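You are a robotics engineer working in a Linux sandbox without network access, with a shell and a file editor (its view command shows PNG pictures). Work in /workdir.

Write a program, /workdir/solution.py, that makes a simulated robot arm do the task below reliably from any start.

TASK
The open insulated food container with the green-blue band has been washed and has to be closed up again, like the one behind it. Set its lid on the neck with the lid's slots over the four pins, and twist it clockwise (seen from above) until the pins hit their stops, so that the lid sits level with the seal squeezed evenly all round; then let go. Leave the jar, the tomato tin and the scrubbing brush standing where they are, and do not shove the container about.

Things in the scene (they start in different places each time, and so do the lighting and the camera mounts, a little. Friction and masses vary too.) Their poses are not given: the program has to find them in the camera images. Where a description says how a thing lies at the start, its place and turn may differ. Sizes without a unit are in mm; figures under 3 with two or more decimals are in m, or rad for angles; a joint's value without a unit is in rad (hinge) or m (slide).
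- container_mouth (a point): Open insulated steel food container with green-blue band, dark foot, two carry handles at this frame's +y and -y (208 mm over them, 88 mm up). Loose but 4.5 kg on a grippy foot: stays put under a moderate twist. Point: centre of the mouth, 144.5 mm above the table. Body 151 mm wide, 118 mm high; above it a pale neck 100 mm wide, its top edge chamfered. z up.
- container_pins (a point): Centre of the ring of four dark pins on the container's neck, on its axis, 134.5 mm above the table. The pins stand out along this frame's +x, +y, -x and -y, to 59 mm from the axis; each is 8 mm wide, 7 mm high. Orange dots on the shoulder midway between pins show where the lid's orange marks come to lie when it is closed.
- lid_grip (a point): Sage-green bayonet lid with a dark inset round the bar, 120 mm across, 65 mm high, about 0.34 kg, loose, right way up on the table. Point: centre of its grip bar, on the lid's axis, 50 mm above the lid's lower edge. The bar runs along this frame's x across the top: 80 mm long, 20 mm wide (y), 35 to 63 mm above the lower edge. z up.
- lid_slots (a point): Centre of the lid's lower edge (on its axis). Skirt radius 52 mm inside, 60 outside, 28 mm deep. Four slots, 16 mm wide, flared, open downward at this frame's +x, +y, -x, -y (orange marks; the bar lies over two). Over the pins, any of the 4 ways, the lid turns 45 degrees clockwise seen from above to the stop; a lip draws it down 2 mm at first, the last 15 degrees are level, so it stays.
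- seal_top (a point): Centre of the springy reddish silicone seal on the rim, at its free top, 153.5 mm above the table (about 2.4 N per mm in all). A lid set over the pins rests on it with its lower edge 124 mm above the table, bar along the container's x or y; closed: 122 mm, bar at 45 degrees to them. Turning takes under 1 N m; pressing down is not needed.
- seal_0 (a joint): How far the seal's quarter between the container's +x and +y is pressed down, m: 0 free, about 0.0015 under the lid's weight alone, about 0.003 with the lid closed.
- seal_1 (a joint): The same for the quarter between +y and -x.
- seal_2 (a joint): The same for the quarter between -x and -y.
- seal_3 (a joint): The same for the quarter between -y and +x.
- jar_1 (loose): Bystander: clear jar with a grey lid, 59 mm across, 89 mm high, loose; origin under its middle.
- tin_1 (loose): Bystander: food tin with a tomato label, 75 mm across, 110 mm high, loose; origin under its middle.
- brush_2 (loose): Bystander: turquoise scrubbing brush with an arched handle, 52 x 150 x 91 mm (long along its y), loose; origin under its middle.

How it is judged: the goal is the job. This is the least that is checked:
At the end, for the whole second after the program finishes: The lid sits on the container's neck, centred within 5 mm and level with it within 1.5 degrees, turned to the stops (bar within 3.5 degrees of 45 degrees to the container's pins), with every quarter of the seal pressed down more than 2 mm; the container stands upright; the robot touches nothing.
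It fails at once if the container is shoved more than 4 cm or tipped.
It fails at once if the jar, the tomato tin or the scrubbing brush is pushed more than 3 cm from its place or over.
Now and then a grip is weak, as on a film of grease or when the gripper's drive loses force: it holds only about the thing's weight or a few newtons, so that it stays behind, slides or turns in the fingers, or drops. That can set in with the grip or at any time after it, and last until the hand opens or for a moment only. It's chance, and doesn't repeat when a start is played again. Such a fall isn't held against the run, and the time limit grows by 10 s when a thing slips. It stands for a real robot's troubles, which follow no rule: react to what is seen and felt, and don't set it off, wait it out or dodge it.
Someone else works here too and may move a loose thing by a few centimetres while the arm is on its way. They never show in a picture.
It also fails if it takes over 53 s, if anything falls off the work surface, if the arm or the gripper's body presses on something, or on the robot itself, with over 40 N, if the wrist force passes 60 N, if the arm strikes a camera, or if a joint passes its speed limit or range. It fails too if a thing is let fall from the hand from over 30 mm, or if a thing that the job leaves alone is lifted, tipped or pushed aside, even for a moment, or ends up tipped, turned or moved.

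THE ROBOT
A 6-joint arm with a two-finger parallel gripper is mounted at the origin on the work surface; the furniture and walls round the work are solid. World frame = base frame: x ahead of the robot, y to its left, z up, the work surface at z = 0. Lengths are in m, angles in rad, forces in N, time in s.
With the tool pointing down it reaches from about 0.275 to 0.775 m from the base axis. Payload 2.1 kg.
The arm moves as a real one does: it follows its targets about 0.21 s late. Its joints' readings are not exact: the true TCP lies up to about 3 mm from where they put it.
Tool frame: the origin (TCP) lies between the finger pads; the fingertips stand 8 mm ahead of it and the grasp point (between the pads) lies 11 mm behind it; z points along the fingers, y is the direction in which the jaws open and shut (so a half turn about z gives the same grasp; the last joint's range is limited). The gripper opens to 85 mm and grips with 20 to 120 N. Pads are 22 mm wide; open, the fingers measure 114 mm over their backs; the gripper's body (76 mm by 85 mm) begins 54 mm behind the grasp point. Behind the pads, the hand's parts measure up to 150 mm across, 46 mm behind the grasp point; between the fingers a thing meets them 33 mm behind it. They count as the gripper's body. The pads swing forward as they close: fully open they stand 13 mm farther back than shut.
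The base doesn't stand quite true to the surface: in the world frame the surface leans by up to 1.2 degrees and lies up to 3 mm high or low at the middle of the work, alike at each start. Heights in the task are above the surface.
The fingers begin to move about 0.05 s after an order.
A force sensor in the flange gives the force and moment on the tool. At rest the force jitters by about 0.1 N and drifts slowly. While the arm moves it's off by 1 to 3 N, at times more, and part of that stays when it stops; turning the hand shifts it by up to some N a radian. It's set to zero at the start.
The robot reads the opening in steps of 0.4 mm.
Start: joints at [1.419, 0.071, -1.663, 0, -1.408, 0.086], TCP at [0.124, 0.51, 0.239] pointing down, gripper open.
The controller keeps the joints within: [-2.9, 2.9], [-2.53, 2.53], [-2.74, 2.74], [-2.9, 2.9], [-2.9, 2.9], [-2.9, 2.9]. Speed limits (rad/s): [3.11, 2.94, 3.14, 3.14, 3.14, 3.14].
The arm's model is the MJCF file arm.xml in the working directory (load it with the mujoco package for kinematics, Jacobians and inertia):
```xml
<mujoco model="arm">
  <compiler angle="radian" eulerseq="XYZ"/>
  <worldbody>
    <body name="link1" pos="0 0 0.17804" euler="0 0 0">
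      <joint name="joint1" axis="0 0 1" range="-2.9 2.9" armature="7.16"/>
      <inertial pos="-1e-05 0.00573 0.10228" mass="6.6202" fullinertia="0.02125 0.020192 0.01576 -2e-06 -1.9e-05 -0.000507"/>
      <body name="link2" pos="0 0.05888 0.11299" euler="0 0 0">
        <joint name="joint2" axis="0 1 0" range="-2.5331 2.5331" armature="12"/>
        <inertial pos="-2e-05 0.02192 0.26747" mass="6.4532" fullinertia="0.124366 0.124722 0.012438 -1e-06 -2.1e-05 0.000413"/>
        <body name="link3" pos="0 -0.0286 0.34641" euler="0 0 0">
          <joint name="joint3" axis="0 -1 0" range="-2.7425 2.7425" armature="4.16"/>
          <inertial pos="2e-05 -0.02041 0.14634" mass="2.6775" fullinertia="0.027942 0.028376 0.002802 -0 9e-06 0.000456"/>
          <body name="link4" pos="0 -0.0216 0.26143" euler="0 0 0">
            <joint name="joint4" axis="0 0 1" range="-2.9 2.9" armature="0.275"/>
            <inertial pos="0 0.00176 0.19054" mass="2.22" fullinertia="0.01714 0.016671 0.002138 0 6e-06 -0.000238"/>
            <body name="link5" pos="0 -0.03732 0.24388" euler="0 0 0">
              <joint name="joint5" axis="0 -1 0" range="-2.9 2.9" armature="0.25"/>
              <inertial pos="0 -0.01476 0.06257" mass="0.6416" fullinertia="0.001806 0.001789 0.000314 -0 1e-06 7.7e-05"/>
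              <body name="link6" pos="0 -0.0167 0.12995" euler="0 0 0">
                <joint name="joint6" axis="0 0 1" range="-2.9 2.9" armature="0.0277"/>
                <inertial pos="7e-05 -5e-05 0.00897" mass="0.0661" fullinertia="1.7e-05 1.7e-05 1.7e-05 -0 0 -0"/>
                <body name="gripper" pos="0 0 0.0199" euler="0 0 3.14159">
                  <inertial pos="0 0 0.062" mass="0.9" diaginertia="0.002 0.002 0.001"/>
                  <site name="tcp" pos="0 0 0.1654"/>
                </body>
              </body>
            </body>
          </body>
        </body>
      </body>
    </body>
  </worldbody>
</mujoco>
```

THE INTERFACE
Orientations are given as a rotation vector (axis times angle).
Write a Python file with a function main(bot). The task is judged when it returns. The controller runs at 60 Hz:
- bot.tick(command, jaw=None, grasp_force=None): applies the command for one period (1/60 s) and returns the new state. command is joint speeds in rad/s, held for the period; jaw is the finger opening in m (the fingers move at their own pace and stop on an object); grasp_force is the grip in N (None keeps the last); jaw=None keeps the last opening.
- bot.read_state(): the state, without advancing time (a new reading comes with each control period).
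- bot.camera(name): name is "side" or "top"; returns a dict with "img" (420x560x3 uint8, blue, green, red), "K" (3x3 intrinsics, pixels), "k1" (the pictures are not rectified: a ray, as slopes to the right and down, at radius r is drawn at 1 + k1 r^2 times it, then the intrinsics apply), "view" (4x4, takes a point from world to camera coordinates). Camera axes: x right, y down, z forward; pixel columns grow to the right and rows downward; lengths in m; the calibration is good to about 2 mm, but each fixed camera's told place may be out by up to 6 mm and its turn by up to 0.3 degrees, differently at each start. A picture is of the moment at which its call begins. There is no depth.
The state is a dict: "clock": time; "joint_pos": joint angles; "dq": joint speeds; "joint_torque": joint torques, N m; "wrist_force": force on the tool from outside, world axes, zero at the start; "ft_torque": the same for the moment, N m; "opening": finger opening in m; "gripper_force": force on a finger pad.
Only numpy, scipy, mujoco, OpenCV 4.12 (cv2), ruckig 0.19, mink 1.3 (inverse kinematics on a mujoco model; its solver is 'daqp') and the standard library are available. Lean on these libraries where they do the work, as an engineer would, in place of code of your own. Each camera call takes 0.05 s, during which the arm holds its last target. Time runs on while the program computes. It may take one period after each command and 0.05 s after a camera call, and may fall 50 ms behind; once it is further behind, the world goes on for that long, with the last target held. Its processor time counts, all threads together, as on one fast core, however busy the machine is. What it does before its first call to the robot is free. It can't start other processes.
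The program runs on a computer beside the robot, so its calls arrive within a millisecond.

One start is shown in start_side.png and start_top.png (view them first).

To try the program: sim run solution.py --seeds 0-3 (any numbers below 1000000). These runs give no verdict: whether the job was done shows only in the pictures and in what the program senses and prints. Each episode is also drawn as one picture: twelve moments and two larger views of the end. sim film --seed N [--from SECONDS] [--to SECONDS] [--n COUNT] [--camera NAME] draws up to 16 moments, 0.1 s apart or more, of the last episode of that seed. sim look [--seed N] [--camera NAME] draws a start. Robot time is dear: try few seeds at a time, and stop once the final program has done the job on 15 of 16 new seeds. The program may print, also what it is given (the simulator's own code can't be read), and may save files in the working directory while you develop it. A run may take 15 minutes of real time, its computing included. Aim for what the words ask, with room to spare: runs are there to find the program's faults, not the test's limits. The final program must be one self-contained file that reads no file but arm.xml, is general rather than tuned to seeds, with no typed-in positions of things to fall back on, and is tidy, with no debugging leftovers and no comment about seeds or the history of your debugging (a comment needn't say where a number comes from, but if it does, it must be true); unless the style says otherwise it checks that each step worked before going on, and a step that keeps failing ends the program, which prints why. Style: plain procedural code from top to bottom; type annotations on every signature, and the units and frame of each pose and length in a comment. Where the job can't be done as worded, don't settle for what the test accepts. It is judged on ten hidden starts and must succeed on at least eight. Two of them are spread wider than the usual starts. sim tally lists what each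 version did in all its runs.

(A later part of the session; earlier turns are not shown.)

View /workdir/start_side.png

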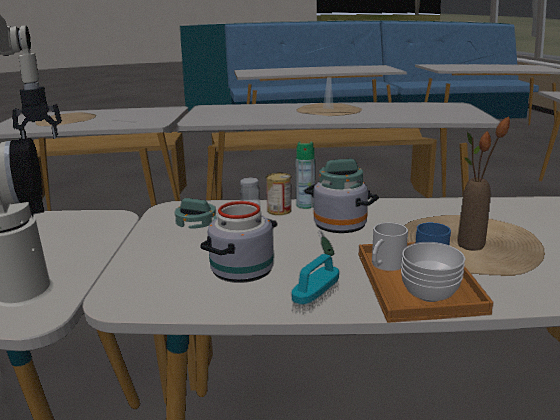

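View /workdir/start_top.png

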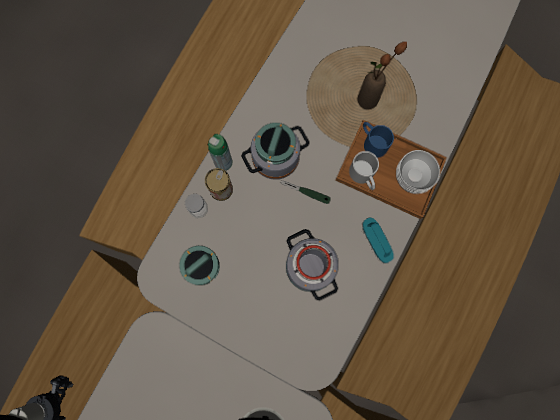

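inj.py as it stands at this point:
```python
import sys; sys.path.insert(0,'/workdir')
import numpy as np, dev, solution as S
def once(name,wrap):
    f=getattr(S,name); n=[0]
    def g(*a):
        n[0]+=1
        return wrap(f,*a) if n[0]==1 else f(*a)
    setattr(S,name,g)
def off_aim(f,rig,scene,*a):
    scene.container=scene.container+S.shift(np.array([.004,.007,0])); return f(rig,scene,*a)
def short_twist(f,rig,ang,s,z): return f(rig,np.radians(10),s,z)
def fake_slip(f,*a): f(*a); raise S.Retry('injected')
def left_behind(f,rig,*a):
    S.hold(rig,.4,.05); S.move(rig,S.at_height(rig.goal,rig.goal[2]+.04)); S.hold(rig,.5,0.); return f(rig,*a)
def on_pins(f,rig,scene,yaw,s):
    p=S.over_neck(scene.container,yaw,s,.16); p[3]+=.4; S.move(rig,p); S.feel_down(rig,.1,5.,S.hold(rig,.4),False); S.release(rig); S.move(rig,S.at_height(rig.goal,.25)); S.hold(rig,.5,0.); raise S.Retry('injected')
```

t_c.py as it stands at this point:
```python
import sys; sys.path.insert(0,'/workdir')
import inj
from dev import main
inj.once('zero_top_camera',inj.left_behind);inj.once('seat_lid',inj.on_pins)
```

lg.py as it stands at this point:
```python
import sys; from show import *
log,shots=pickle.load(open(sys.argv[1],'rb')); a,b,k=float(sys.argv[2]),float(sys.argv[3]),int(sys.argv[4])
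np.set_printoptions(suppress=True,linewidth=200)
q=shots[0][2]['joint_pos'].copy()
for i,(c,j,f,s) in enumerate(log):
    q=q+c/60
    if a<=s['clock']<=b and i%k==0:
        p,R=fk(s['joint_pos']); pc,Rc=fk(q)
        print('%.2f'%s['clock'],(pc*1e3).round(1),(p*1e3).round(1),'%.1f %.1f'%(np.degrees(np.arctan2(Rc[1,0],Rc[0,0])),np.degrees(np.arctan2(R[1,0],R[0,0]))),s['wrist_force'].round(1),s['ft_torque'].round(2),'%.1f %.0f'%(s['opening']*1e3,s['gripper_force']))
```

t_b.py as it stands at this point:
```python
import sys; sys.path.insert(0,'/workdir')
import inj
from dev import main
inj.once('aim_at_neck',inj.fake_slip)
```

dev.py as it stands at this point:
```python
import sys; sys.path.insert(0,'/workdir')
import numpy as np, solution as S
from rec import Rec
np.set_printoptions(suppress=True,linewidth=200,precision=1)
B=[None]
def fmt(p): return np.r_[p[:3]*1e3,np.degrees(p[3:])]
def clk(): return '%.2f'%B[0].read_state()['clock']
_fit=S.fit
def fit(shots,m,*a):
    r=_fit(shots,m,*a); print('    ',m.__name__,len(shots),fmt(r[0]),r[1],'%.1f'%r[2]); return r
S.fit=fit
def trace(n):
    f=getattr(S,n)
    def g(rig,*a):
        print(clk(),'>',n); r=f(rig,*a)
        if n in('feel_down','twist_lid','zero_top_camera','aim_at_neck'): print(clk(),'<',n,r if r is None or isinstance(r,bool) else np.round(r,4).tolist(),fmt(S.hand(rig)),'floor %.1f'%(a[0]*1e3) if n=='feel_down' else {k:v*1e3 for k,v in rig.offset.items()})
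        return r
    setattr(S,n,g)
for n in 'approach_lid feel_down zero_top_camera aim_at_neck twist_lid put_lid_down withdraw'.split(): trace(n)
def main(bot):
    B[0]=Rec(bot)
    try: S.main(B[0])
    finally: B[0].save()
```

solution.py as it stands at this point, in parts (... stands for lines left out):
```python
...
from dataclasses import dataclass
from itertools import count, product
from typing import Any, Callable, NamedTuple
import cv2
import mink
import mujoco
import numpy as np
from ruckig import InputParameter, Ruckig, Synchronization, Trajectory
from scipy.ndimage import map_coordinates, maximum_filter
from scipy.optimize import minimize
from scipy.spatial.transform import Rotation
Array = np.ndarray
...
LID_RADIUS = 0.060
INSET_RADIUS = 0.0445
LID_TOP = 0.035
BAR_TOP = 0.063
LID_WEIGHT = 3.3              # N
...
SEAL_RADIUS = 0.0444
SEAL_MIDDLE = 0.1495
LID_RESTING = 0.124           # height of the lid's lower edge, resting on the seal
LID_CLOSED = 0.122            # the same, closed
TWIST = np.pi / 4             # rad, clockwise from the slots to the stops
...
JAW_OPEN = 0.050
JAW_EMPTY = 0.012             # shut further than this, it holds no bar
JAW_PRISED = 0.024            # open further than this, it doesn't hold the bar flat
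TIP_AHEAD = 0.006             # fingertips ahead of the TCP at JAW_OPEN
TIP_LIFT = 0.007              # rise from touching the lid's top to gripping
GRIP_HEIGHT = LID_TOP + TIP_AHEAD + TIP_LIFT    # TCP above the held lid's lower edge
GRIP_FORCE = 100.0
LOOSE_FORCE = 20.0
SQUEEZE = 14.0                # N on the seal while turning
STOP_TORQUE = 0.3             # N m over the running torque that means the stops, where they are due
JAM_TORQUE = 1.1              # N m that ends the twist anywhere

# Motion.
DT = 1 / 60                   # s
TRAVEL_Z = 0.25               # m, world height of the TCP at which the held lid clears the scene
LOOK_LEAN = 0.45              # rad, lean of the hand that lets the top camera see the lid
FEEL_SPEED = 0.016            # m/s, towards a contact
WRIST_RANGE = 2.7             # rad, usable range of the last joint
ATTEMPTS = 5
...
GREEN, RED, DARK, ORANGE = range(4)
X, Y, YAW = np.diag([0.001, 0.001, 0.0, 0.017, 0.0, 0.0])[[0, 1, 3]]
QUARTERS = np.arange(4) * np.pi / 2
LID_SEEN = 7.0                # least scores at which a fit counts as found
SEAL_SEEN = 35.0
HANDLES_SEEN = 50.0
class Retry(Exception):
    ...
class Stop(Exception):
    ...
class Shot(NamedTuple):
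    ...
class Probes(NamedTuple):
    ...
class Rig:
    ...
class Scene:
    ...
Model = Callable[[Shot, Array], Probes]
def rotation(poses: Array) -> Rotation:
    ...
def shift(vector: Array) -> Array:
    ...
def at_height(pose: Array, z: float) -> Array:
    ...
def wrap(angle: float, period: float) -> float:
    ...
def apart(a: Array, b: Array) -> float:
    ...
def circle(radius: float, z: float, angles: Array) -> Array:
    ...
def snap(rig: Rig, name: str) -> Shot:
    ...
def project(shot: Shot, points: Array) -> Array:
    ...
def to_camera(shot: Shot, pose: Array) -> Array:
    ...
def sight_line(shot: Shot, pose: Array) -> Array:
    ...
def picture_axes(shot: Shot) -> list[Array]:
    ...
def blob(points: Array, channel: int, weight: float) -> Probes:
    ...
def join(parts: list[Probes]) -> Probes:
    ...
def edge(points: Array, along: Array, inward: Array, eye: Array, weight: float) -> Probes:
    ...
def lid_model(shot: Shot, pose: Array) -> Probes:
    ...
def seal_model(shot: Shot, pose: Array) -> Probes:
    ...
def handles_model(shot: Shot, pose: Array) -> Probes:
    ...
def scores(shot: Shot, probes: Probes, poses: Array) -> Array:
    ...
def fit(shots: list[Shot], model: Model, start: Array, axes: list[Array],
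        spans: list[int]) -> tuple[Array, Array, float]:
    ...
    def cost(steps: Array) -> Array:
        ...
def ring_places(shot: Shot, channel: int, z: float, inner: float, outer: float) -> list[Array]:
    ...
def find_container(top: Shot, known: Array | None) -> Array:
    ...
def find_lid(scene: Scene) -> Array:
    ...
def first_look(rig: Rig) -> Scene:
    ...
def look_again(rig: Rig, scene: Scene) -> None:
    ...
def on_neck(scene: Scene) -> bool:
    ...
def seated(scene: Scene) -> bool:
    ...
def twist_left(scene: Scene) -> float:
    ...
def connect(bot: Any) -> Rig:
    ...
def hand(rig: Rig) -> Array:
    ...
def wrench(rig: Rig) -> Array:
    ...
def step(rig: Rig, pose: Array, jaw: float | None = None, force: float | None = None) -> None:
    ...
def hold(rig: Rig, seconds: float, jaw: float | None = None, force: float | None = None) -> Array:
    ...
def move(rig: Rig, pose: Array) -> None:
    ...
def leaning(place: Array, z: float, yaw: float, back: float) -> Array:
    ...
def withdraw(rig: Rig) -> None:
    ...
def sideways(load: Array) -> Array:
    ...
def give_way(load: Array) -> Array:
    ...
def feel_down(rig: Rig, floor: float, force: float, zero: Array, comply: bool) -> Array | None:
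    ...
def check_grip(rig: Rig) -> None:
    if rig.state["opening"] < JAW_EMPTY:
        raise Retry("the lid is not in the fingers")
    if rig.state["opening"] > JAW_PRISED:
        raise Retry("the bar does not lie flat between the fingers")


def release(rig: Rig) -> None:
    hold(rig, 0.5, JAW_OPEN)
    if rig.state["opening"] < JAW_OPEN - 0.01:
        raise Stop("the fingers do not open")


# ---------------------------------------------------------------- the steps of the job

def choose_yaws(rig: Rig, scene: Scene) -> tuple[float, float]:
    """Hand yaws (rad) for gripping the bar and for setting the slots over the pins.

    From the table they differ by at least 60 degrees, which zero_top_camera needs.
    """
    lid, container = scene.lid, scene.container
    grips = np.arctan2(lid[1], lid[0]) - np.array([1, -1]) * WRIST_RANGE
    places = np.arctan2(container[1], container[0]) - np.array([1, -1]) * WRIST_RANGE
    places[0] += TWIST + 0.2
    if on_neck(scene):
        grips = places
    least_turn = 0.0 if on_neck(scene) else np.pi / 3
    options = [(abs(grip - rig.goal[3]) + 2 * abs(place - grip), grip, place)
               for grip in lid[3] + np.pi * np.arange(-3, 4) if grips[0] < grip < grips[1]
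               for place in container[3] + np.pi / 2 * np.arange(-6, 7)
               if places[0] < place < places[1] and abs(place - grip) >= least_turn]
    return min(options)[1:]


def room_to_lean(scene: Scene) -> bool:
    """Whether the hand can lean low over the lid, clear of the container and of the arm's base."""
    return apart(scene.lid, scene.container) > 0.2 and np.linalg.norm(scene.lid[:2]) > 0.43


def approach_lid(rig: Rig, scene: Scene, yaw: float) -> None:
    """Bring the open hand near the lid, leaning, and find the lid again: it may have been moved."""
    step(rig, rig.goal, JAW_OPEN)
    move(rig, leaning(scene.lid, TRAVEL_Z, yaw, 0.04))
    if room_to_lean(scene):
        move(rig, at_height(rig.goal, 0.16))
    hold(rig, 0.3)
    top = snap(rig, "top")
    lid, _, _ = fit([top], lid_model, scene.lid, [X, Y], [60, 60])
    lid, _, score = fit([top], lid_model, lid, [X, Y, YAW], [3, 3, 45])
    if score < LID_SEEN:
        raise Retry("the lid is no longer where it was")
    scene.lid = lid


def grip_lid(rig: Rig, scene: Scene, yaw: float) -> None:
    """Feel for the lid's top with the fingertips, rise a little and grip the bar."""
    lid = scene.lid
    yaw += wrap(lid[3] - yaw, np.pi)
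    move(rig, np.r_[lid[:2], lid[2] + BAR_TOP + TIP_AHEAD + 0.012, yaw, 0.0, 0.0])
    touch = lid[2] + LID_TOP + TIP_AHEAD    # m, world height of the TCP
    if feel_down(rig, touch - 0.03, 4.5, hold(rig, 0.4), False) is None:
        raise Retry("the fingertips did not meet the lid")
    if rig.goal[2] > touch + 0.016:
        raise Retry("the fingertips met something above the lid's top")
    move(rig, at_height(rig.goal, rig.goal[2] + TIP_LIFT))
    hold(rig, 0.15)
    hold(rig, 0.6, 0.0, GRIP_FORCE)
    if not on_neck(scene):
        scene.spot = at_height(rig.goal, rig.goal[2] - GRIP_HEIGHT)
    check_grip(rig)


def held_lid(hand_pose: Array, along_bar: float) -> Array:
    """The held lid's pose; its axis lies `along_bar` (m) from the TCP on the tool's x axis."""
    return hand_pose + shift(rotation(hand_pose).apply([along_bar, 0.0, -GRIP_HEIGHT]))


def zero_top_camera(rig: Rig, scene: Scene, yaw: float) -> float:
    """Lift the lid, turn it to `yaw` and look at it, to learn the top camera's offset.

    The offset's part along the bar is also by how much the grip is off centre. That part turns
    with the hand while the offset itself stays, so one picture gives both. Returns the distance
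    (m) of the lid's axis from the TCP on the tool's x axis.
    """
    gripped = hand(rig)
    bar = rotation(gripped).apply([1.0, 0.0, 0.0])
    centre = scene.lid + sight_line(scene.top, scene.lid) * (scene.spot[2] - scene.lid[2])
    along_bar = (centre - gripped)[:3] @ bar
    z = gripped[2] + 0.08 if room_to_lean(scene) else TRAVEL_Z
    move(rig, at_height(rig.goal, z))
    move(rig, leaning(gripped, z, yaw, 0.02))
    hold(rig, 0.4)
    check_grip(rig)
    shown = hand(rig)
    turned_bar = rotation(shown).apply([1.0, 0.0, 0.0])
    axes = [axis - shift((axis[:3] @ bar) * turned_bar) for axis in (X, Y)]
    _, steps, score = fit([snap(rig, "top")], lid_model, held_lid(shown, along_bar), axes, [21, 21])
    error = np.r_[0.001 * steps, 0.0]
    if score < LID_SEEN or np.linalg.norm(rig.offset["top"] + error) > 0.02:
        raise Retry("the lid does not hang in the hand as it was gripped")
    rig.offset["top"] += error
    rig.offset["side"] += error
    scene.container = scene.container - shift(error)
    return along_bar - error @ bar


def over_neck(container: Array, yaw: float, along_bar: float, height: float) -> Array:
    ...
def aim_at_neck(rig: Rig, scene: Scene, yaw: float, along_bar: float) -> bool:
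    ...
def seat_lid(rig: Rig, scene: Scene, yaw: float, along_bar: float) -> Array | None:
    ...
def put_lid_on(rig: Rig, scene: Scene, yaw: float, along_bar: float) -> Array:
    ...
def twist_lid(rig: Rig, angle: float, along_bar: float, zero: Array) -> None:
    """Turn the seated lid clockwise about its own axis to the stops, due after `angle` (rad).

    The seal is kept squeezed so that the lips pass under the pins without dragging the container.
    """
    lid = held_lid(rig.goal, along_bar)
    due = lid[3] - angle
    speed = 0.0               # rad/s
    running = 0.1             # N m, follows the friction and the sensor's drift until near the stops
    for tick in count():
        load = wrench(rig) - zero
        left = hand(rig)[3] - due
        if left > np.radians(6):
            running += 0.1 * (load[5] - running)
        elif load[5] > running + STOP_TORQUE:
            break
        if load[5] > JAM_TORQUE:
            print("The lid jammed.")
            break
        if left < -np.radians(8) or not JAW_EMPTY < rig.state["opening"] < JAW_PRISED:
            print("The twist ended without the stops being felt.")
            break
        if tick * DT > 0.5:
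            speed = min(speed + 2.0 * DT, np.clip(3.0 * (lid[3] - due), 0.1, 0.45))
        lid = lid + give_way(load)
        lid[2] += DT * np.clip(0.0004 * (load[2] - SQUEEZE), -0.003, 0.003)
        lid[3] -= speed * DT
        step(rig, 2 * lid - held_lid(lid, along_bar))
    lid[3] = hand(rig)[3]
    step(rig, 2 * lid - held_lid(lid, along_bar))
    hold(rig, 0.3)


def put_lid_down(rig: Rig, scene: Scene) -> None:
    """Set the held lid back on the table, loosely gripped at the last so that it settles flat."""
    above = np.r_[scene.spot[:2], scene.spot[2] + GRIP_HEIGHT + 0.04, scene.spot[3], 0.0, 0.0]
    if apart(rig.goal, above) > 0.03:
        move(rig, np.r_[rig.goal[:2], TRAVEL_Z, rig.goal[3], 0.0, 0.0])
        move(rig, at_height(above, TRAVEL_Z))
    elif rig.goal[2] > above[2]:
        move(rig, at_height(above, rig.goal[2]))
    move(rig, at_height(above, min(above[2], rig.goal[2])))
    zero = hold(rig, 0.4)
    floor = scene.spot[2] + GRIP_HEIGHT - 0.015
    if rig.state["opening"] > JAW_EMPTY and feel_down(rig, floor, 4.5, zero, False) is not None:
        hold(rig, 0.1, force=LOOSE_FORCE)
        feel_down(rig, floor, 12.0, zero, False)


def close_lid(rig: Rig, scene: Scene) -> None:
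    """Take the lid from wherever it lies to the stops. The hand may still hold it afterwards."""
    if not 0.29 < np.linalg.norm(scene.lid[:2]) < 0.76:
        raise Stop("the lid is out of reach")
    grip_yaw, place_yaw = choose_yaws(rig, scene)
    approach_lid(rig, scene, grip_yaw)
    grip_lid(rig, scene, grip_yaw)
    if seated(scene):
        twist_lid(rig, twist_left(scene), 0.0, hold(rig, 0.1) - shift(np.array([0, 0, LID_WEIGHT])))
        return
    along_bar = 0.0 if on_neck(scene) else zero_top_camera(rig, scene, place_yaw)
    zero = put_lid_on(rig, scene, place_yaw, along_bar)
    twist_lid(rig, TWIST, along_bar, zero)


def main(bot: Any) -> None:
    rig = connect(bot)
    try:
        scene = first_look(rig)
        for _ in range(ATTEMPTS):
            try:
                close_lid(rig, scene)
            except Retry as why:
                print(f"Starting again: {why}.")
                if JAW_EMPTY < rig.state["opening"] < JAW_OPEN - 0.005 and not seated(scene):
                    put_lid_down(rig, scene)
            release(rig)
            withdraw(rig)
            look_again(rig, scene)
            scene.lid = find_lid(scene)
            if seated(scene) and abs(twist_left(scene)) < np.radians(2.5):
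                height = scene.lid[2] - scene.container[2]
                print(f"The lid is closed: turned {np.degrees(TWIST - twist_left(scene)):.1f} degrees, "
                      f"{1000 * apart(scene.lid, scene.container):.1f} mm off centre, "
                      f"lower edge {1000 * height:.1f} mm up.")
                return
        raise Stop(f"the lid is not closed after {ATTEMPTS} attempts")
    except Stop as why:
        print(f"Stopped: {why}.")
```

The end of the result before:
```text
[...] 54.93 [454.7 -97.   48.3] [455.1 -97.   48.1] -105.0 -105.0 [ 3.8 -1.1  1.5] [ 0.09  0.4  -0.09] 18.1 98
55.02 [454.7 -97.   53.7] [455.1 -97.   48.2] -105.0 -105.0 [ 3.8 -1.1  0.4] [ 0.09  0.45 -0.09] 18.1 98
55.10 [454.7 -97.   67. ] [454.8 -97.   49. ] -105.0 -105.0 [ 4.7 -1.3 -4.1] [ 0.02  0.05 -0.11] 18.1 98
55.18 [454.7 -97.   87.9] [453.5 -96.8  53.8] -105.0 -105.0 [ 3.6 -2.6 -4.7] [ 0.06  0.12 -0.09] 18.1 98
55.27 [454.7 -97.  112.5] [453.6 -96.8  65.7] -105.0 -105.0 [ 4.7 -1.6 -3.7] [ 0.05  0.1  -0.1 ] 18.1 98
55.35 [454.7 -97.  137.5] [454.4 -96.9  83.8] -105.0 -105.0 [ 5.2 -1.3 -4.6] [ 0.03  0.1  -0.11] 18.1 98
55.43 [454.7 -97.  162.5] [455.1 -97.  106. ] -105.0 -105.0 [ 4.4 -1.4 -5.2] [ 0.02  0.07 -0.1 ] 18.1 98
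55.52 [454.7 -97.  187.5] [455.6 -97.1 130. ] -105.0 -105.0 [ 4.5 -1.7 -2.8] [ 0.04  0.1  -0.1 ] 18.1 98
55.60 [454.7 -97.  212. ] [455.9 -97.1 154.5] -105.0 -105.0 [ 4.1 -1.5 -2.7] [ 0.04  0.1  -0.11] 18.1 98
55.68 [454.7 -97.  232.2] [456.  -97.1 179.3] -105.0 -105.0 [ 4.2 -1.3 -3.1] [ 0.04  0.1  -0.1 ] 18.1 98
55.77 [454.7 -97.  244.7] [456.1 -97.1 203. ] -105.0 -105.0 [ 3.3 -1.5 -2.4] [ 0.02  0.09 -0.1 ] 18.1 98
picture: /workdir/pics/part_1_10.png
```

```bash
cd /workdir; python - <<'E'
s=open('solution.py').read()
def R(a,b):
    global s
    assert s.count(a)==1,a
    s=s.replace(a,b)
R("STOP_TORQUE = 0.3             # N m over the running torque that means the stops, where they are due","STOP_TORQUE = 0.35            # N m over the running torque: the stops, where they are due")
R("left < -np.radians(8)","left < -np.radians(4)")
R("""    move(rig, leaning(scene.lid, TRAVEL_Z, yaw, 0.04))
    if room_to_lean(scene):
        move(rig, at_height(rig.goal, 0.16))
""","""    look = leaning(scene.lid, 0.16 if room_to_lean(scene) else TRAVEL_Z, yaw, 0.04)
    if apart(rig.goal, look) > 0.1:
        move(rig, at_height(look, TRAVEL_Z))
    else:
        move(rig, at_height(rig.goal, look[2]))
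    move(rig, look)
""")
R("""    hold(rig, 0.6, 0.0, GRIP_FORCE)
    if not on_neck(scene):
        scene.spot = at_height(rig.goal, rig.goal[2] - GRIP_HEIGHT)
    check_grip(rig)
""","""    if not on_neck(scene):
        scene.spot = at_height(rig.goal, rig.goal[2] - GRIP_HEIGHT)
    for _ in range(3):
        hold(rig, 0.6, 0.0, GRIP_FORCE)
        check_grip(rig)
        if grip_is_firm(rig):
            return
        print("The grip feels weak: gripping again.")
        release(rig)
    raise Retry("the fingers do not grip firmly")
""")
R("""def release(rig""","""def grip_is_firm(rig: Rig) -> bool:
    return rig.state["gripper_force"] > GRIP_FORCE / 2


def release(rig""")
R("""    z = gripped[2] + 0.08 if room_to_lean(scene) else TRAVEL_Z
    move(rig, at_height(rig.goal, z))
    move(rig, leaning(gripped, z, yaw, 0.02))
    hold(rig, 0.4)
    check_grip(rig)
""","""    z = gripped[2] + 0.1 if room_to_lean(scene) else TRAVEL_Z
    for pose in (at_height(rig.goal, z), leaning(gripped, z, yaw, 0.012)):
        move(rig, pose)
        check_grip(rig)
        if not grip_is_firm(rig):
            raise Retry("the grip has gone weak")
    hold(rig, 0.4)
""")
R("apart(scene.lid, scene.container) > 0.2 and","apart(scene.lid, scene.container) > 0.18 and")
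a=s.index("def put_lid_down(")
s=s[:a]+'''def put_lid_down(rig: Rig, scene: Scene) -> None:
    """Set the held lid back on the table, loosely gripped at the last so that it settles flat."""
    above = at_height(scene.spot, scene.spot[2] + GRIP_HEIGHT + 0.04)
    if apart(rig.goal, above) > 0.03:
        move(rig, np.r_[rig.goal[:2], TRAVEL_Z, rig.goal[3], 0.0, 0.0])
        move(rig, at_height(above, TRAVEL_Z))
    move(rig, at_height(above, min(above[2], rig.goal[2])) if rig.state["opening"] > JAW_EMPTY
         else rig.goal)
    zero = hold(rig, 0.4)
    floor = scene.spot[2] + GRIP_HEIGHT - 0.015
    if rig.state["opening"] > JAW_EMPTY and feel_down(rig, floor, 4.5, zero, False) is not None:
        hold(rig, 0.1, force=LOOSE_FORCE)
        feel_down(rig, floor, 12.0, zero, False)


def let_go(rig: Rig, scene: Scene, why: Retry) -> None:
    """After a failed step, leave the lid supported and the hand open."""
    print(f"Trying again: {why}.")
    if JAW_EMPTY < rig.state["opening"] < JAW_OPEN - 0.005 and not seated(scene):
        put_lid_down(rig, scene)
    release(rig)


def pick_up(rig: Rig, scene: Scene) -> tuple[float, float]:
    """Take hold of the lid. Returns the hand's yaw (rad) for setting it over the pins, and the
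    distance (m) of the lid's axis from the TCP on the tool's x axis."""
    if not 0.29 < np.linalg.norm(scene.lid[:2]) < 0.76:
        raise Stop("the lid is out of reach")
    for _ in range(3):
        grip_yaw, place_yaw = choose_yaws(rig, scene)
        approach_lid(rig, scene, grip_yaw)
        try:
            grip_lid(rig, scene, grip_yaw)
            return place_yaw, 0.0 if on_neck(scene) else zero_top_camera(rig, scene, place_yaw)
        except Retry as why:
            let_go(rig, scene, why)
    raise Retry("the lid could not be picked up")


def close_lid(rig: Rig, scene: Scene) -> None:
    """Take the lid from wherever it lies to the stops, and let go."""
    yaw, along_bar = pick_up(rig, scene)
    if seated(scene):
        hanging = hold(rig, 0.1) - np.r_[0.0, 0.0, LID_WEIGHT, 0.0, 0.0, 0.0]
        twist_lid(rig, twist_left(scene), along_bar, hanging)
    else:
        twist_lid(rig, TWIST, along_bar, put_lid_on(rig, scene, yaw, along_bar))
    release(rig)


def main(bot: Any) -> None:
    rig = connect(bot)
    try:
        scene = first_look(rig)
        for _ in range(ATTEMPTS):
            try:
                close_lid(rig, scene)
            except Retry as why:
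                let_go(rig, scene, why)
            withdraw(rig)
            look_again(rig, scene)
            scene.lid = find_lid(scene)
            if seated(scene) and abs(twist_left(scene)) < np.radians(2.5):
                print(f"The lid is closed: turned {np.degrees(TWIST - twist_left(scene)):.1f} deg, "
                      f"{1000 * apart(scene.lid, scene.container):.1f} mm off centre, "
                      f"lower edge {1000 * (scene.lid[2] - scene.container[2]):.1f} mm up.")
                return
        raise Stop(f"the lid is not closed after {ATTEMPTS} attempts")
    except Stop as why:
        print(f"Stopped: {why}.")
'''
R("""    move(rig, at_height(above, min(above[2], rig.goal[2])) if rig.state["opening"] > JAW_EMPTY
         else rig.goal)
    zero = hold(rig, 0.4)
""","""    move(rig, at_height(above, rig.goal[2]))
    if rig.state["opening"] < JAW_EMPTY:
        return
    move(rig, at_height(above, min(above[2], rig.goal[2])))
    zero = hold(rig, 0.4)
""")
open('solution.py','w').write(s)
E
sed -i "s/'approach_lid feel_down/'approach_lid release feel_down/" dev.py
printf "import sys; sys.path.insert(0,'/workdir')\nimport inj\nfrom dev import main\ninj.once('seat_lid',inj.on_pins)\n" > t_c.py
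printf "import sys; sys.path.insert(0,'/workdir')\nimport inj\nfrom dev import main\ninj.once('zero_top_camera',inj.fake_slip)\n" > t_b.py
sim run t_c.py --seeds 10 | grep -v _model; sim run t_b.py --seeds 11| grep -v _model;  sim run dev.py --seeds 12-17 > /tmp/o2.txt; grep -v -e _model -e '> ' /tmp/o2.txt
```

```text
seed 10: ran (46.58 s, 0.33 s of it while the program computed)
  peaks (forces smoothed over 0.04 s; joint_speed as a share of its limit): {'wrist_N': 25.72, 'joint_speed': 0.55}
  printed:
    0.10 > approach_lid
    4.28 > feel_down
    7.23 < feel_down [-3.1198, 1.3092, 28.5456, 0.5953, 1.3838, -0.0288] [457.2 -97.9  40.5  75.9   0.   -0. ] floor 11.0
    8.30 > zero_top_camera
    11.87 < zero_top_camera -0.0015 [445.5 -95.4 250.3 -66.5  -5.4 -25.2] {'top': array([0.2, 1.4, 0. ]), 'side': array([-2.2,  5. ,  6.1])}
    11.87 > aim_at_neck
    14.42 < aim_at_neck True [507.9  66.3 250.7 -66.7  -0.    0. ] {'top': array([0.2, 1.4, 0. ]), 'side': array([-0.8,  3.6,  4.2])}
    15.63 > feel_down
    17.45 < feel_down [-0.5029, 0.07, 12.9331, -0.1436, 0.6503, 0.0073] [506.8  67.6 187.7 -43.7  -0.    0. ] floor 100.0
    17.45 > release
    Trying again: injected.
    19.08 > release
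    19.58 > withdraw
    21.52 > approach_lid
    24.90 > feel_down
    27.90 < feel_down [-2.6527, -0.852, 16.8678, -0.2942, 0.9515, -0.001] [506.7  68.2 179.1 -44.3   0.   -0. ] floor 150.2
    28.97 > aim_at_neck
    30.87 < aim_at_neck False [506.2  68.2 250.4 -66.2  -0.    0. ] {'top': array([0.2, 1.4, 0. ]), 'side': array([-1.7,  4.2,  4.7])}
    30.87 > withdraw
    32.75 > aim_at_neck
    34.84 < aim_at_neck True [506.9  69.3 250.6 -66.5   0.    0. ] {'top': array([0.2, 1.4, 0. ]), 'side': array([-1.7,  4.2,  4.7])}
    35.79 > feel_down
    38.69 < feel_down [-2.2371, 0.0682, 9.999, -0.0499, 0.2622, 0.0072] [507.1  68.7 169.4 -66.6   0.    0. ] floor 159.5
    38.69 > twist_lid
    42.08 < twist_lid None [ 506.    67.6  167.5 -111.5    0.     0. ] {'top': array([0.2, 1.4, 0. ]), 'side': array([-1.7,  4.2,  4.7])}
    42.08 > release
    42.58 > withdraw
    The lid is closed: turned 44.9 deg, 1.1 mm off centre, lower edge 121.0 mm up.
    /workdir/data/run_822742.pkl
seed 10 drawn, picture: /workdir/pics/film_23_10.png
1 run
seed 11: ran (42.85 s, 0.3 s of it while the program computed)
  peaks (forces smoothed over 0.04 s; joint_speed as a share of its limit): {'wrist_N': 32.75, 'joint_speed': 0.56}
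  printed:
    0.10 > approach_lid
    4.86 > feel_down
    7.76 < feel_down [-3.7991, -0.0826, 29.9363, -0.1955, 1.4011, -0.0635] [438.6 -24.6  41.2 119.6  -0.   -0. ] floor 11.0
    8.82 > zero_top_camera
    11.66 < zero_top_camera -0.0023 [426.8 -24.  149.1  15.6  -1.4 -25.7] {'top': array([-7.4, -1.2,  0. ]), 'side': array([-1.6, -0.6,  9.1])}
    Trying again: injected.
    11.66 > put_lid_down
    14.32 > feel_down
    17.21 < feel_down [-7.394, 2.4441, 34.8849, 0.3275, 1.5468, -0.0172] [438.8 -24.6  48.8 119.6  -0.   -0. ] floor 33.3
    17.31 > feel_down
    17.89 < feel_down [-8.6437, 2.7537, 45.2123, 0.3698, 2.0403, -0.0102] [439.  -24.6  46.7 119.6  -0.   -0. ] floor 33.3
    17.89 > release
    18.39 > approach_lid
    22.06 > feel_down
    24.96 < feel_down [-3.134, 0.2668, 28.7593, -0.2041, 1.3236, -0.0615] [440.2 -27.1  41.2 119.3  -0.   -0. ] floor 11.0
    26.02 > zero_top_camera
    28.86 < zero_top_camera 0.0004 [428.3 -26.4 148.9  15.6  -1.6 -25.7] {'top': array([-7.9, -1.7,  0. ]), 'side': array([-2.1, -1.2,  9.1])}
    28.86 > aim_at_neck
    31.53 < aim_at_neck True [480.6 193.6 250.8  15.5  -0.    0. ] {'top': array([-7.9, -1.7,  0. ]), 'side': array([-0.5, -3. ,  6.3])}
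    32.48 > feel_down
    35.35 < feel_down [-0.4704, 0.5019, 9.9824, -0.1173, 0.3661, -0.0141] [478.7 194.9 171.6  15.6   0.    0. ] floor 161.3
    35.35 > twist_lid
    38.62 < twist_lid None [478.2 194.6 169.9 -28.8   0.    0. ] {'top': array([-7.9, -1.7,  0. ]), 'side': array([-0.5, -3. ,  6.3])}
    38.62 > release
    39.12 > withdraw
    The lid is closed: turned 44.7 deg, 1.7 mm off centre, lower edge 121.5 mm up.
    /workdir/data/run_982204.pkl
seed 11 drawn, picture: /workdir/pics/film_24_11.png
1 run
seed 12: ran (26.29 s, 0.12 s of it while the program computed)
  peaks (forces smoothed over 0.04 s; joint_speed as a share of its limit): {'wrist_N': 20.95, 'joint_speed': 0.55}
  printed:
    7.05 < feel_down [-3.2477, -0.3718, 23.477, 0.4519, 1.2467, 0.0574] [528.3 227.   42.9  42.1   0.   -0. ] floor 11.0
    11.38 < zero_top_camera -0.0037 [ 517.4  222.2  150.9 -104.7   10.2  -23.7] {'top': array([1.3, 2.9, 0. ]), 'side': array([-2.5,  5.6,  1.9])}
    14.28 < aim_at_neck True [ 411.2 -121.2  250.1 -104.7    0.    -0. ] {'top': array([1.3, 2.9, 0. ]), 'side': array([-3.4,  5.5,  0.6])}
    18.08 < feel_down [-0.951, 0.6118, 9.8007, 0.1033, 0.2911, 0.0302] [ 411.9 -122.4  169.9 -104.8   -0.     0. ] floor 159.5
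    21.37 < twist_lid None [ 409.2 -120.7  168.  -149.4   -0.     0. ] {'top': array([1.3, 2.9, 0. ]), 'side': array([-3.4,  5.5,  0.6])}
    The lid is closed: turned 45.0 deg, 0.6 mm off centre, lower edge 120.9 mm up.
    /workdir/data/run_271320.pkl
seed 13: ran (26.11 s, 0.12 s of it while the program computed)
  peaks (forces smoothed over 0.04 s; joint_speed as a share of its limit): {'wrist_N': 20.16, 'joint_speed': 0.49}; upsets: ['lid was moved 32 mm at 1.5 s']
  printed:
    7.23 < feel_down [-4.3561, -0.2419, 22.8374, 0.4248, 0.8511, 0.0517] [560.7 179.   41.6 -21.4   0.   -0. ] floor 11.0
    10.87 < zero_top_camera -0.008 [549.5 175.2 149.3  56.1   7.8 -24.6] {'top': array([8.7, 1.5, 0. ]), 'side': array([ 1.6,  4.3, -2. ])}
    13.83 < aim_at_neck True [ 487.1 -224.4  250.4   56.3   -0.     0. ] {'top': array([8.7, 1.5, 0. ]), 'side': array([ 1.8,  4.7, -0.7])}
    17.62 < feel_down [-0.8189, 1.8913, 9.7605, 0.2375, 0.0916, -0.0456] [ 486.9 -225.6  167.6   56.2    0.    -0. ] floor 156.6
    21.00 < twist_lid None [ 490.7 -230.3  165.7   11.1    0.    -0. ] {'top': array([8.7, 1.5, 0. ]), 'side': array([ 1.8,  4.7, -0.7])}
    The lid is closed: turned 44.9 deg, 0.6 mm off centre, lower edge 121.3 mm up.
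    /workdir/data/run_794732.pkl
seed 14: ran (26.51 s, 0.14 s of it while the program computed)
  peaks (forces smoothed over 0.04 s; joint_speed as a share of its limit): {'wrist_N': 18.51, 'joint_speed': 0.54}
  printed:
    7.28 < feel_down [-3.1901, -0.4507, 19.8288, -0.1111, 0.9699, -0.0289] [604.3 193.9  41.3 110.    0.   -0. ] floor 11.0
    10.85 < zero_top_camera -0.0053 [593.1 190.1 149.2  38.2   7.9 -24.6] {'top': array([-2.3,  4.8,  0. ]), 'side': array([-2.2,  2.6, -5. ])}
    13.66 < aim_at_neck True [ 546.8 -153.9  250.3   38.2   -0.    -0. ] {'top': array([-2.3,  4.8,  0. ]), 'side': array([-1.4,  2.9, -3.5])}
    17.44 < feel_down [0.0257, 1.3187, 7.199, 0.2328, 0.0792, -0.0111] [ 545.9 -154.7  167.1   38.1   -0.    -0. ] floor 156.2
    The twist ended without the stops being felt.
    21.54 < twist_lid None [ 548.1 -158.6  162.   -11.    -0.    -0. ] {'top': array([-2.3,  4.8,  0. ]), 'side': array([-1.4,  2.9, -3.5])}
    The lid is closed: turned 44.3 deg, 0.5 mm off centre, lower edge 121.4 mm up.
    /workdir/data/run_539188.pkl
seed 15: ran (25.96 s, 0.16 s of it while the program computed)
  peaks (forces smoothed over 0.04 s; joint_speed as a share of its limit): {'wrist_N': 26.1, 'joint_speed': 0.56}
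  printed:
    8.05 < feel_down [-4.3723, 2.2307, 28.0191, 1.2954, 1.0391, 0.0796] [ 467.  -144.6   39.8   16.    -0.    -0. ] floor 11.0
    11.73 < zero_top_camera -0.0017 [ 455.6 -141.2  147.5  -66.8   -7.6  -24.6] {'top': array([0.9, 1.5, 0. ]), 'side': array([1.2, 1.4, 0. ])}
    14.47 < aim_at_neck True [478.7 109.2 250.4 -66.9   0.   -0. ] {'top': array([0.9, 1.5, 0. ]), 'side': array([ 2.2, -0.1, -2.6])}
    18.28 < feel_down [-1.0292, -0.1691, 9.7669, -0.042, 0.2401, -0.0065] [477.5 110.2 171.3 -66.8   0.    0. ] floor 161.1
    21.57 < twist_lid None [ 475.7  109.6  169.1 -111.4    0.     0. ] {'top': array([0.9, 1.5, 0. ]), 'side': array([ 2.2, -0.1, -2.6])}
    The lid is closed: turned 45.2 deg, 1.0 mm off centre, lower edge 121.2 mm up.
    /workdir/data/run_548142.pkl
seed 16: stopped at 0.10 s: the program stopped with an error, or used up its computing time (0.1 s)
  peaks (forces smoothed over 0.04 s; joint_speed as a share of its limit): {'wrist_N': 0.02, 'joint_speed': 0.0}
  printed:
    Traceback (most recent call last):
      File "/workdir/dev.py", line 22, in main
        try: S.main(B[0])
             ~~~~~~^^^^^^
      File "/workdir/solution.py", line 743, in main
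        close_lid(rig, scene)
        ~~~~~~~~~^^^^^^^^^^^^
      File "/workdir/solution.py", line 728, in close_lid
        yaw, along_bar = pick_up(rig, scene)
                         ~~~~~~~^^^^^^^^^^^^
      File "/workdir/solution.py", line 716, in pick_up
        grip_yaw, place_yaw = choose_yaws(rig, scene)
                              ~~~~~~~~~~~^^^^^^^^^^^^
      File "/workdir/solution.py", line 497, in choose_yaws
        return min(options)[1:]
               ~~~^^^^^^^^^
    ValueError: min() iterable argument is empty
    /workdir/data/run_245404.pkl
seed 17: ran (26.69 s, 0.21 s of it while the program computed)
  peaks (forces smoothed over 0.04 s; joint_speed as a share of its limit): {'wrist_N': 26.18, 'joint_speed': 0.56}
  printed:
    7.77 < feel_down [-3.4113, 2.3079, 30.0108, 0.8996, 1.287, 0.0468] [442.9 -48.4  41.2  46.6  -0.   -0. ] floor 11.0
    The grip feels weak: gripping again.
    12.57 < zero_top_camera 0.0017 [431.1 -47.3 149.1 -37.7  -2.8 -25.6] {'top': array([-4.9,  1.9,  0. ]), 'side': array([-3.9,  0.9, -1.3])}
    15.18 < aim_at_neck True [490.8 131.1 250.7 -37.8   0.   -0. ] {'top': array([-4.9,  1.9,  0. ]), 'side': array([-1.7, -1.2, -3.7])}
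    18.98 < feel_down [-0.7896, 0.525, 9.2207, 0.0004, 0.2585, -0.0063] [488.4 132.9 171.4 -37.8  -0.    0. ] floor 160.8
    22.32 < twist_lid None [489.9 132.9 169.8 -82.6  -0.    0. ] {'top': array([-4.9,  1.9,  0. ]), 'side': array([-1.7, -1.2, -3.7])}
    The lid is closed: turned 44.1 deg, 0.2 mm off centre, lower edge 121.7 mm up.
    /workdir/data/run_378883.pkl
seed 12 drawn, picture: /workdir/pics/film_30_12.png
seed 13 drawn, picture: /workdir/pics/film_30_13.png
seed 14 drawn, picture: /workdir/pics/film_30_14.png
seed 15 drawn, picture: /workdir/pics/film_30_15.png
seed 17 drawn, picture: /workdir/pics/film_30_17.png
6 run
```

```bash
cd /workdir; python lg.py data/run_539188.pkl 16.8 22 8; python - <<'E'
s=open('solution.py').read()
def R(a,b):
    global s
    assert s.count(a)==1,a
    s=s.replace(a,b)
a=s.index("def choose_yaws("); b=s.index("def room_to_lean(")
s=s[:a]+'''def choose_yaws(rig: Rig, scene: Scene) -> tuple[float, float]:
    """Hand yaws (rad) for gripping the bar and for setting the slots over the pins.

    From the table they differ by about 45 degrees at least, and by 60 where the wrist's range
    allows it: zero_top_camera needs that turn.
    """
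    lid, container = scene.lid, scene.container
    wrist = np.array([-WRIST_RANGE, WRIST_RANGE])
    places = np.arctan2(container[1], container[0]) + wrist + [TWIST + 0.1, 0.0]
    grips = places if on_neck(scene) else np.arctan2(lid[1], lid[0]) + wrist
    options = []
    for grip, place in product(lid[3] + np.pi * np.arange(-3, 4),
                               container[3] + np.pi / 2 * np.arange(-6, 7)):
        alike = 0.0 if on_neck(scene) else np.cos(place - grip)
        if grips[0] < grip < grips[1] and places[0] < place < places[1] and alike < 0.72:
            cost = abs(grip - rig.goal[3]) + 2 * abs(place - grip) + 50 * max(0.0, alike - 0.5)
            options.append((cost, grip, place))
    return min(options)[1:]


'''+s[b:]
R('''on the table, loosely gripped at the last so that it settles flat."""''','''on the table, where it last lay."""''')
R('''    floor = scene.spot[2] + GRIP_HEIGHT - 0.015
    if rig.state["opening"] > JAW_EMPTY and feel_down(rig, floor, 4.5, zero, False) is not None:
        hold(rig, 0.1, force=LOOSE_FORCE)
        feel_down(rig, floor, 12.0, zero, False)
''','''    if rig.state["opening"] > JAW_EMPTY:
        feel_down(rig, scene.spot[2] + GRIP_HEIGHT - 0.015, 4.5, zero, False)
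''')
R("LOOSE_FORCE = 20.0\n","")
open('solution.py','w').write(s)
E
python - <<'E'
import solution as S,numpy as np
from types import SimpleNamespace as N
r=np.random.default_rng(0); m=0
for i in range(5000):
    f=lambda z:np.r_[r.uniform(.3,.7),r.uniform(-.35,.35),z,r.uniform(-3.2,3.2),0,0]
    g,p=S.choose_yaws(N(goal=np.r_[0,0,0,r.uniform(-2,3)]),N(lid=f(r.choice([0,.12])),container=f(0))); m=max(m,abs(g-p))
print('ok',m)
E
```

```text
16.86 [ 545.7 -154.6  170.5] [ 545.9 -154.8  174.1] 38.1 38.1 [-0.3  0.2 -2.6] [ 0.01 -0.01  0.01] 18.1 98
16.99 [ 545.7 -154.6  168.4] [ 545.9 -154.8  171.9] 38.1 38.1 [-0.   0.4 -1.9] [ 0.01  0.02 -0.02] 18.1 98
17.12 [ 545.7 -154.6  166.2] [ 546.  -154.8  170. ] 38.1 38.1 [-1.2  0.9  1.1] [ 0.03  0.18 -0.  ] 18.1 98
17.26 [ 545.6 -154.6  168.5] [ 546.2 -154.8  168.3] 38.1 38.1 [-0.6  2.2  3.1] [ 0.22  0.09 -0.02] 19.6 30
17.39 [ 545.6 -154.6  168.5] [ 546.1 -154.8  167.1] 38.1 38.1 [0.3 0.9 2.1] [ 0.04 -0.04 -0.03] 19.6 22
17.52 [ 545.6 -154.6  168.3] [ 545.6 -154.7  167.3] 38.1 38.1 [0.2 0.9 1.5] [ 0.03 -0.07 -0.02] 19.6 22
17.66 [ 545.6 -154.6  167.9] [ 545.6 -154.7  167.8] 38.1 38.1 [-0.1  0.7  0.1] [ 0.03 -0.   -0.01] 19.6 22
17.79 [ 545.6 -154.6  167.5] [ 545.6 -154.7  167.9] 38.1 38.1 [-0.7  0.8 -0.1] [ 0.04  0.05 -0.01] 19.6 21
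17.93 [ 545.6 -154.6  167.1] [ 545.6 -154.7  167.9] 38.1 38.1 [-0.9  0.8 -0.2] [ 0.04  0.05 -0.01] 19.6 21
18.06 [ 545.7 -154.7  166.7] [ 545.8 -154.7  167.9] 37.5 38.1 [-0.8  0.6  0. ] [ 0.07  0.13 -0.  ] 19.6 21
18.19 [ 545.8 -154.9  166.3] [ 546.2 -154.8  167.9] 34.8 37.6 [-0.7  0.2 -0.3] [0.02 0.08 0.03] 19.6 21
18.32 [ 546.  -155.1  165.9] [ 546.5 -154.8  167.8] 31.4 35.7 [-1.   0.1 -0.4] [0.01 0.08 0.03] 19.6 22
18.46 [ 546.2 -155.4  165.5] [ 546.6 -154.9  167.3] 27.9 32.8 [ 0.2 -0.2  1.1] [0.04 0.09 0.04] 19.6 22
18.59 [ 546.3 -155.7  165.1] [ 546.7 -154.9  166.8] 24.5 29.6 [-0.6  0.8  1.1] [0.04 0.08 0.04] 19.6 22
18.73 [ 546.4 -156.   164.7] [ 546.7 -155.   166.3] 21.1 26.2 [-0.4  1.   2.8] [0.07 0.08 0.03] 19.6 22
18.86 [ 546.5 -156.3  164.3] [ 546.8 -155.3  165.8] 17.6 22.8 [-0.6  0.9  2.2] [0.06 0.07 0.04] 19.6 23
18.99 [ 546.6 -156.6  163.9] [ 546.8 -155.5  165.3] 14.2 19.3 [-0.7  0.8  2.1] [0.12 0.03 0.05] 19.6 22
19.12 [ 546.7 -156.9  163.5] [ 546.9 -155.8  164.9] 10.7 15.9 [0.3 1.  1. ] [ 0.21 -0.05  0.09] 19.6 22
19.26 [ 546.7 -157.2  163.1] [ 547.  -156.   164.4] 7.3 12.5 [1.1 1.6 1.3] [ 0.3  -0.08  0.11] 19.6 22
19.39 [ 546.8 -157.5  162.7] [ 547.  -156.3  164. ] 3.9 9.0 [-0.1  1.4  1.9] [0.2  0.01 0.09] 19.6 22
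19.52 [ 546.8 -157.8  162.3] [ 547.  -156.6  163.6] 0.5 5.6 [-0.2  1.1  1.8] [ 0.19 -0.01  0.09] 19.6 22
19.66 [ 546.8 -158.   161.9] [ 547.1 -156.9  163.3] -2.0 2.3 [-0.8  1.4  3.4] [0.18 0.   0.1 ] 19.6 22
19.79 [ 546.8 -158.1  161.5] [ 547.2 -157.2  163.2] -3.6 -0.5 [-1.1  0.9  4.9] [0.11 0.04 0.09] 19.6 22
19.93 [ 546.8 -158.2  161.2] [ 547.4 -157.5  163. ] -4.7 -2.6 [-0.5  1.6  5.9] [0.07 0.06 0.07] 19.6 22
20.06 [ 546.8 -158.3  161. ] [ 547.5 -157.6  162.8] -5.5 -4.0 [-0.8  1.9  6.2] [0.06 0.06 0.07] 19.6 22
20.19 [ 546.8 -158.4  160.8] [ 547.6 -157.8  162.7] -6.3 -5.0 [-0.8  1.3  6.2] [0.06 0.05 0.08] 19.6 22
20.32 [ 546.7 -158.4  160.6] [ 547.6 -157.9  162.6] -7.0 -5.8 [-0.9  1.   6.3] [0.07 0.05 0.09] 19.6 22
20.46 [ 546.7 -158.5  160.4] [ 547.8 -158.   162.5] -7.8 -6.6 [-0.8  0.3  6.8] [-0.07  0.    0.15] 19.6 22
20.59 [ 546.7 -158.6  160.2] [ 548.  -158.2  162.4] -8.6 -7.3 [ 0.6 -0.6  7.5] [-0.37 -0.1   0.24] 19.6 22
20.73 [ 546.7 -158.8  160.1] [ 547.9 -158.3  162.3] -9.3 -8.1 [0.1 0.3 7.7] [-0.38  0.    0.31] 20.0 22
20.86 [ 546.7 -158.9  159.9] [ 547.9 -158.4  162.2] -10.1 -8.9 [-0.4  0.4  8.1] [-0.24  0.03  0.34] 20.0 22
20.99 [ 546.7 -159.   159.8] [ 547.9 -158.5  162.1] -10.8 -9.6 [-0.1  1.3  8.7] [-0.06  0.03  0.35] 20.4 22
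21.12 [ 546.7 -159.1  159.8] [ 548.  -158.5  162.1] -11.6 -10.4 [-0.1  1.4  9. ] [0.04 0.02 0.38] 20.4 22
21.26 [ 546.7 -159.   159.7] [ 548.  -158.6  162. ] -10.9 -11.1 [-0.4  1.8  9. ] [0.11 0.02 0.39] 20.7 22
21.39 [ 546.7 -159.   159.7] [ 548.  -158.6  162. ] -10.9 -11.2 [-0.   2.1  9.2] [0.12 0.03 0.33] 20.7 21
21.52 [ 546.7 -159.   159.7] [ 548.1 -158.6  162. ] -10.9 -11.0 [0.1 1.5 9.1] [0.14 0.01 0.28] 20.7 19
21.66 [ 546.7 -159.   159.7] [ 548.  -158.7  161.9] -10.9 -10.9 [-0.2 -0.1  6.5] [-0.3   0.05  0.  ] 29.0 3
21.79 [ 546.7 -159.   159.7] [ 547.7 -158.7  161.3] -10.9 -10.9 [0.2 1.5 0.6] [-0.01  0.01 -0.  ] 48.6 0
21.93 [ 546.7 -159.   159.7] [ 547.3 -158.7  160.5] -10.9 -10.9 [1.  2.1 2.9] [ 0.24 -0.13 -0.02] 50.1 1
ok 2.543540251317713
```

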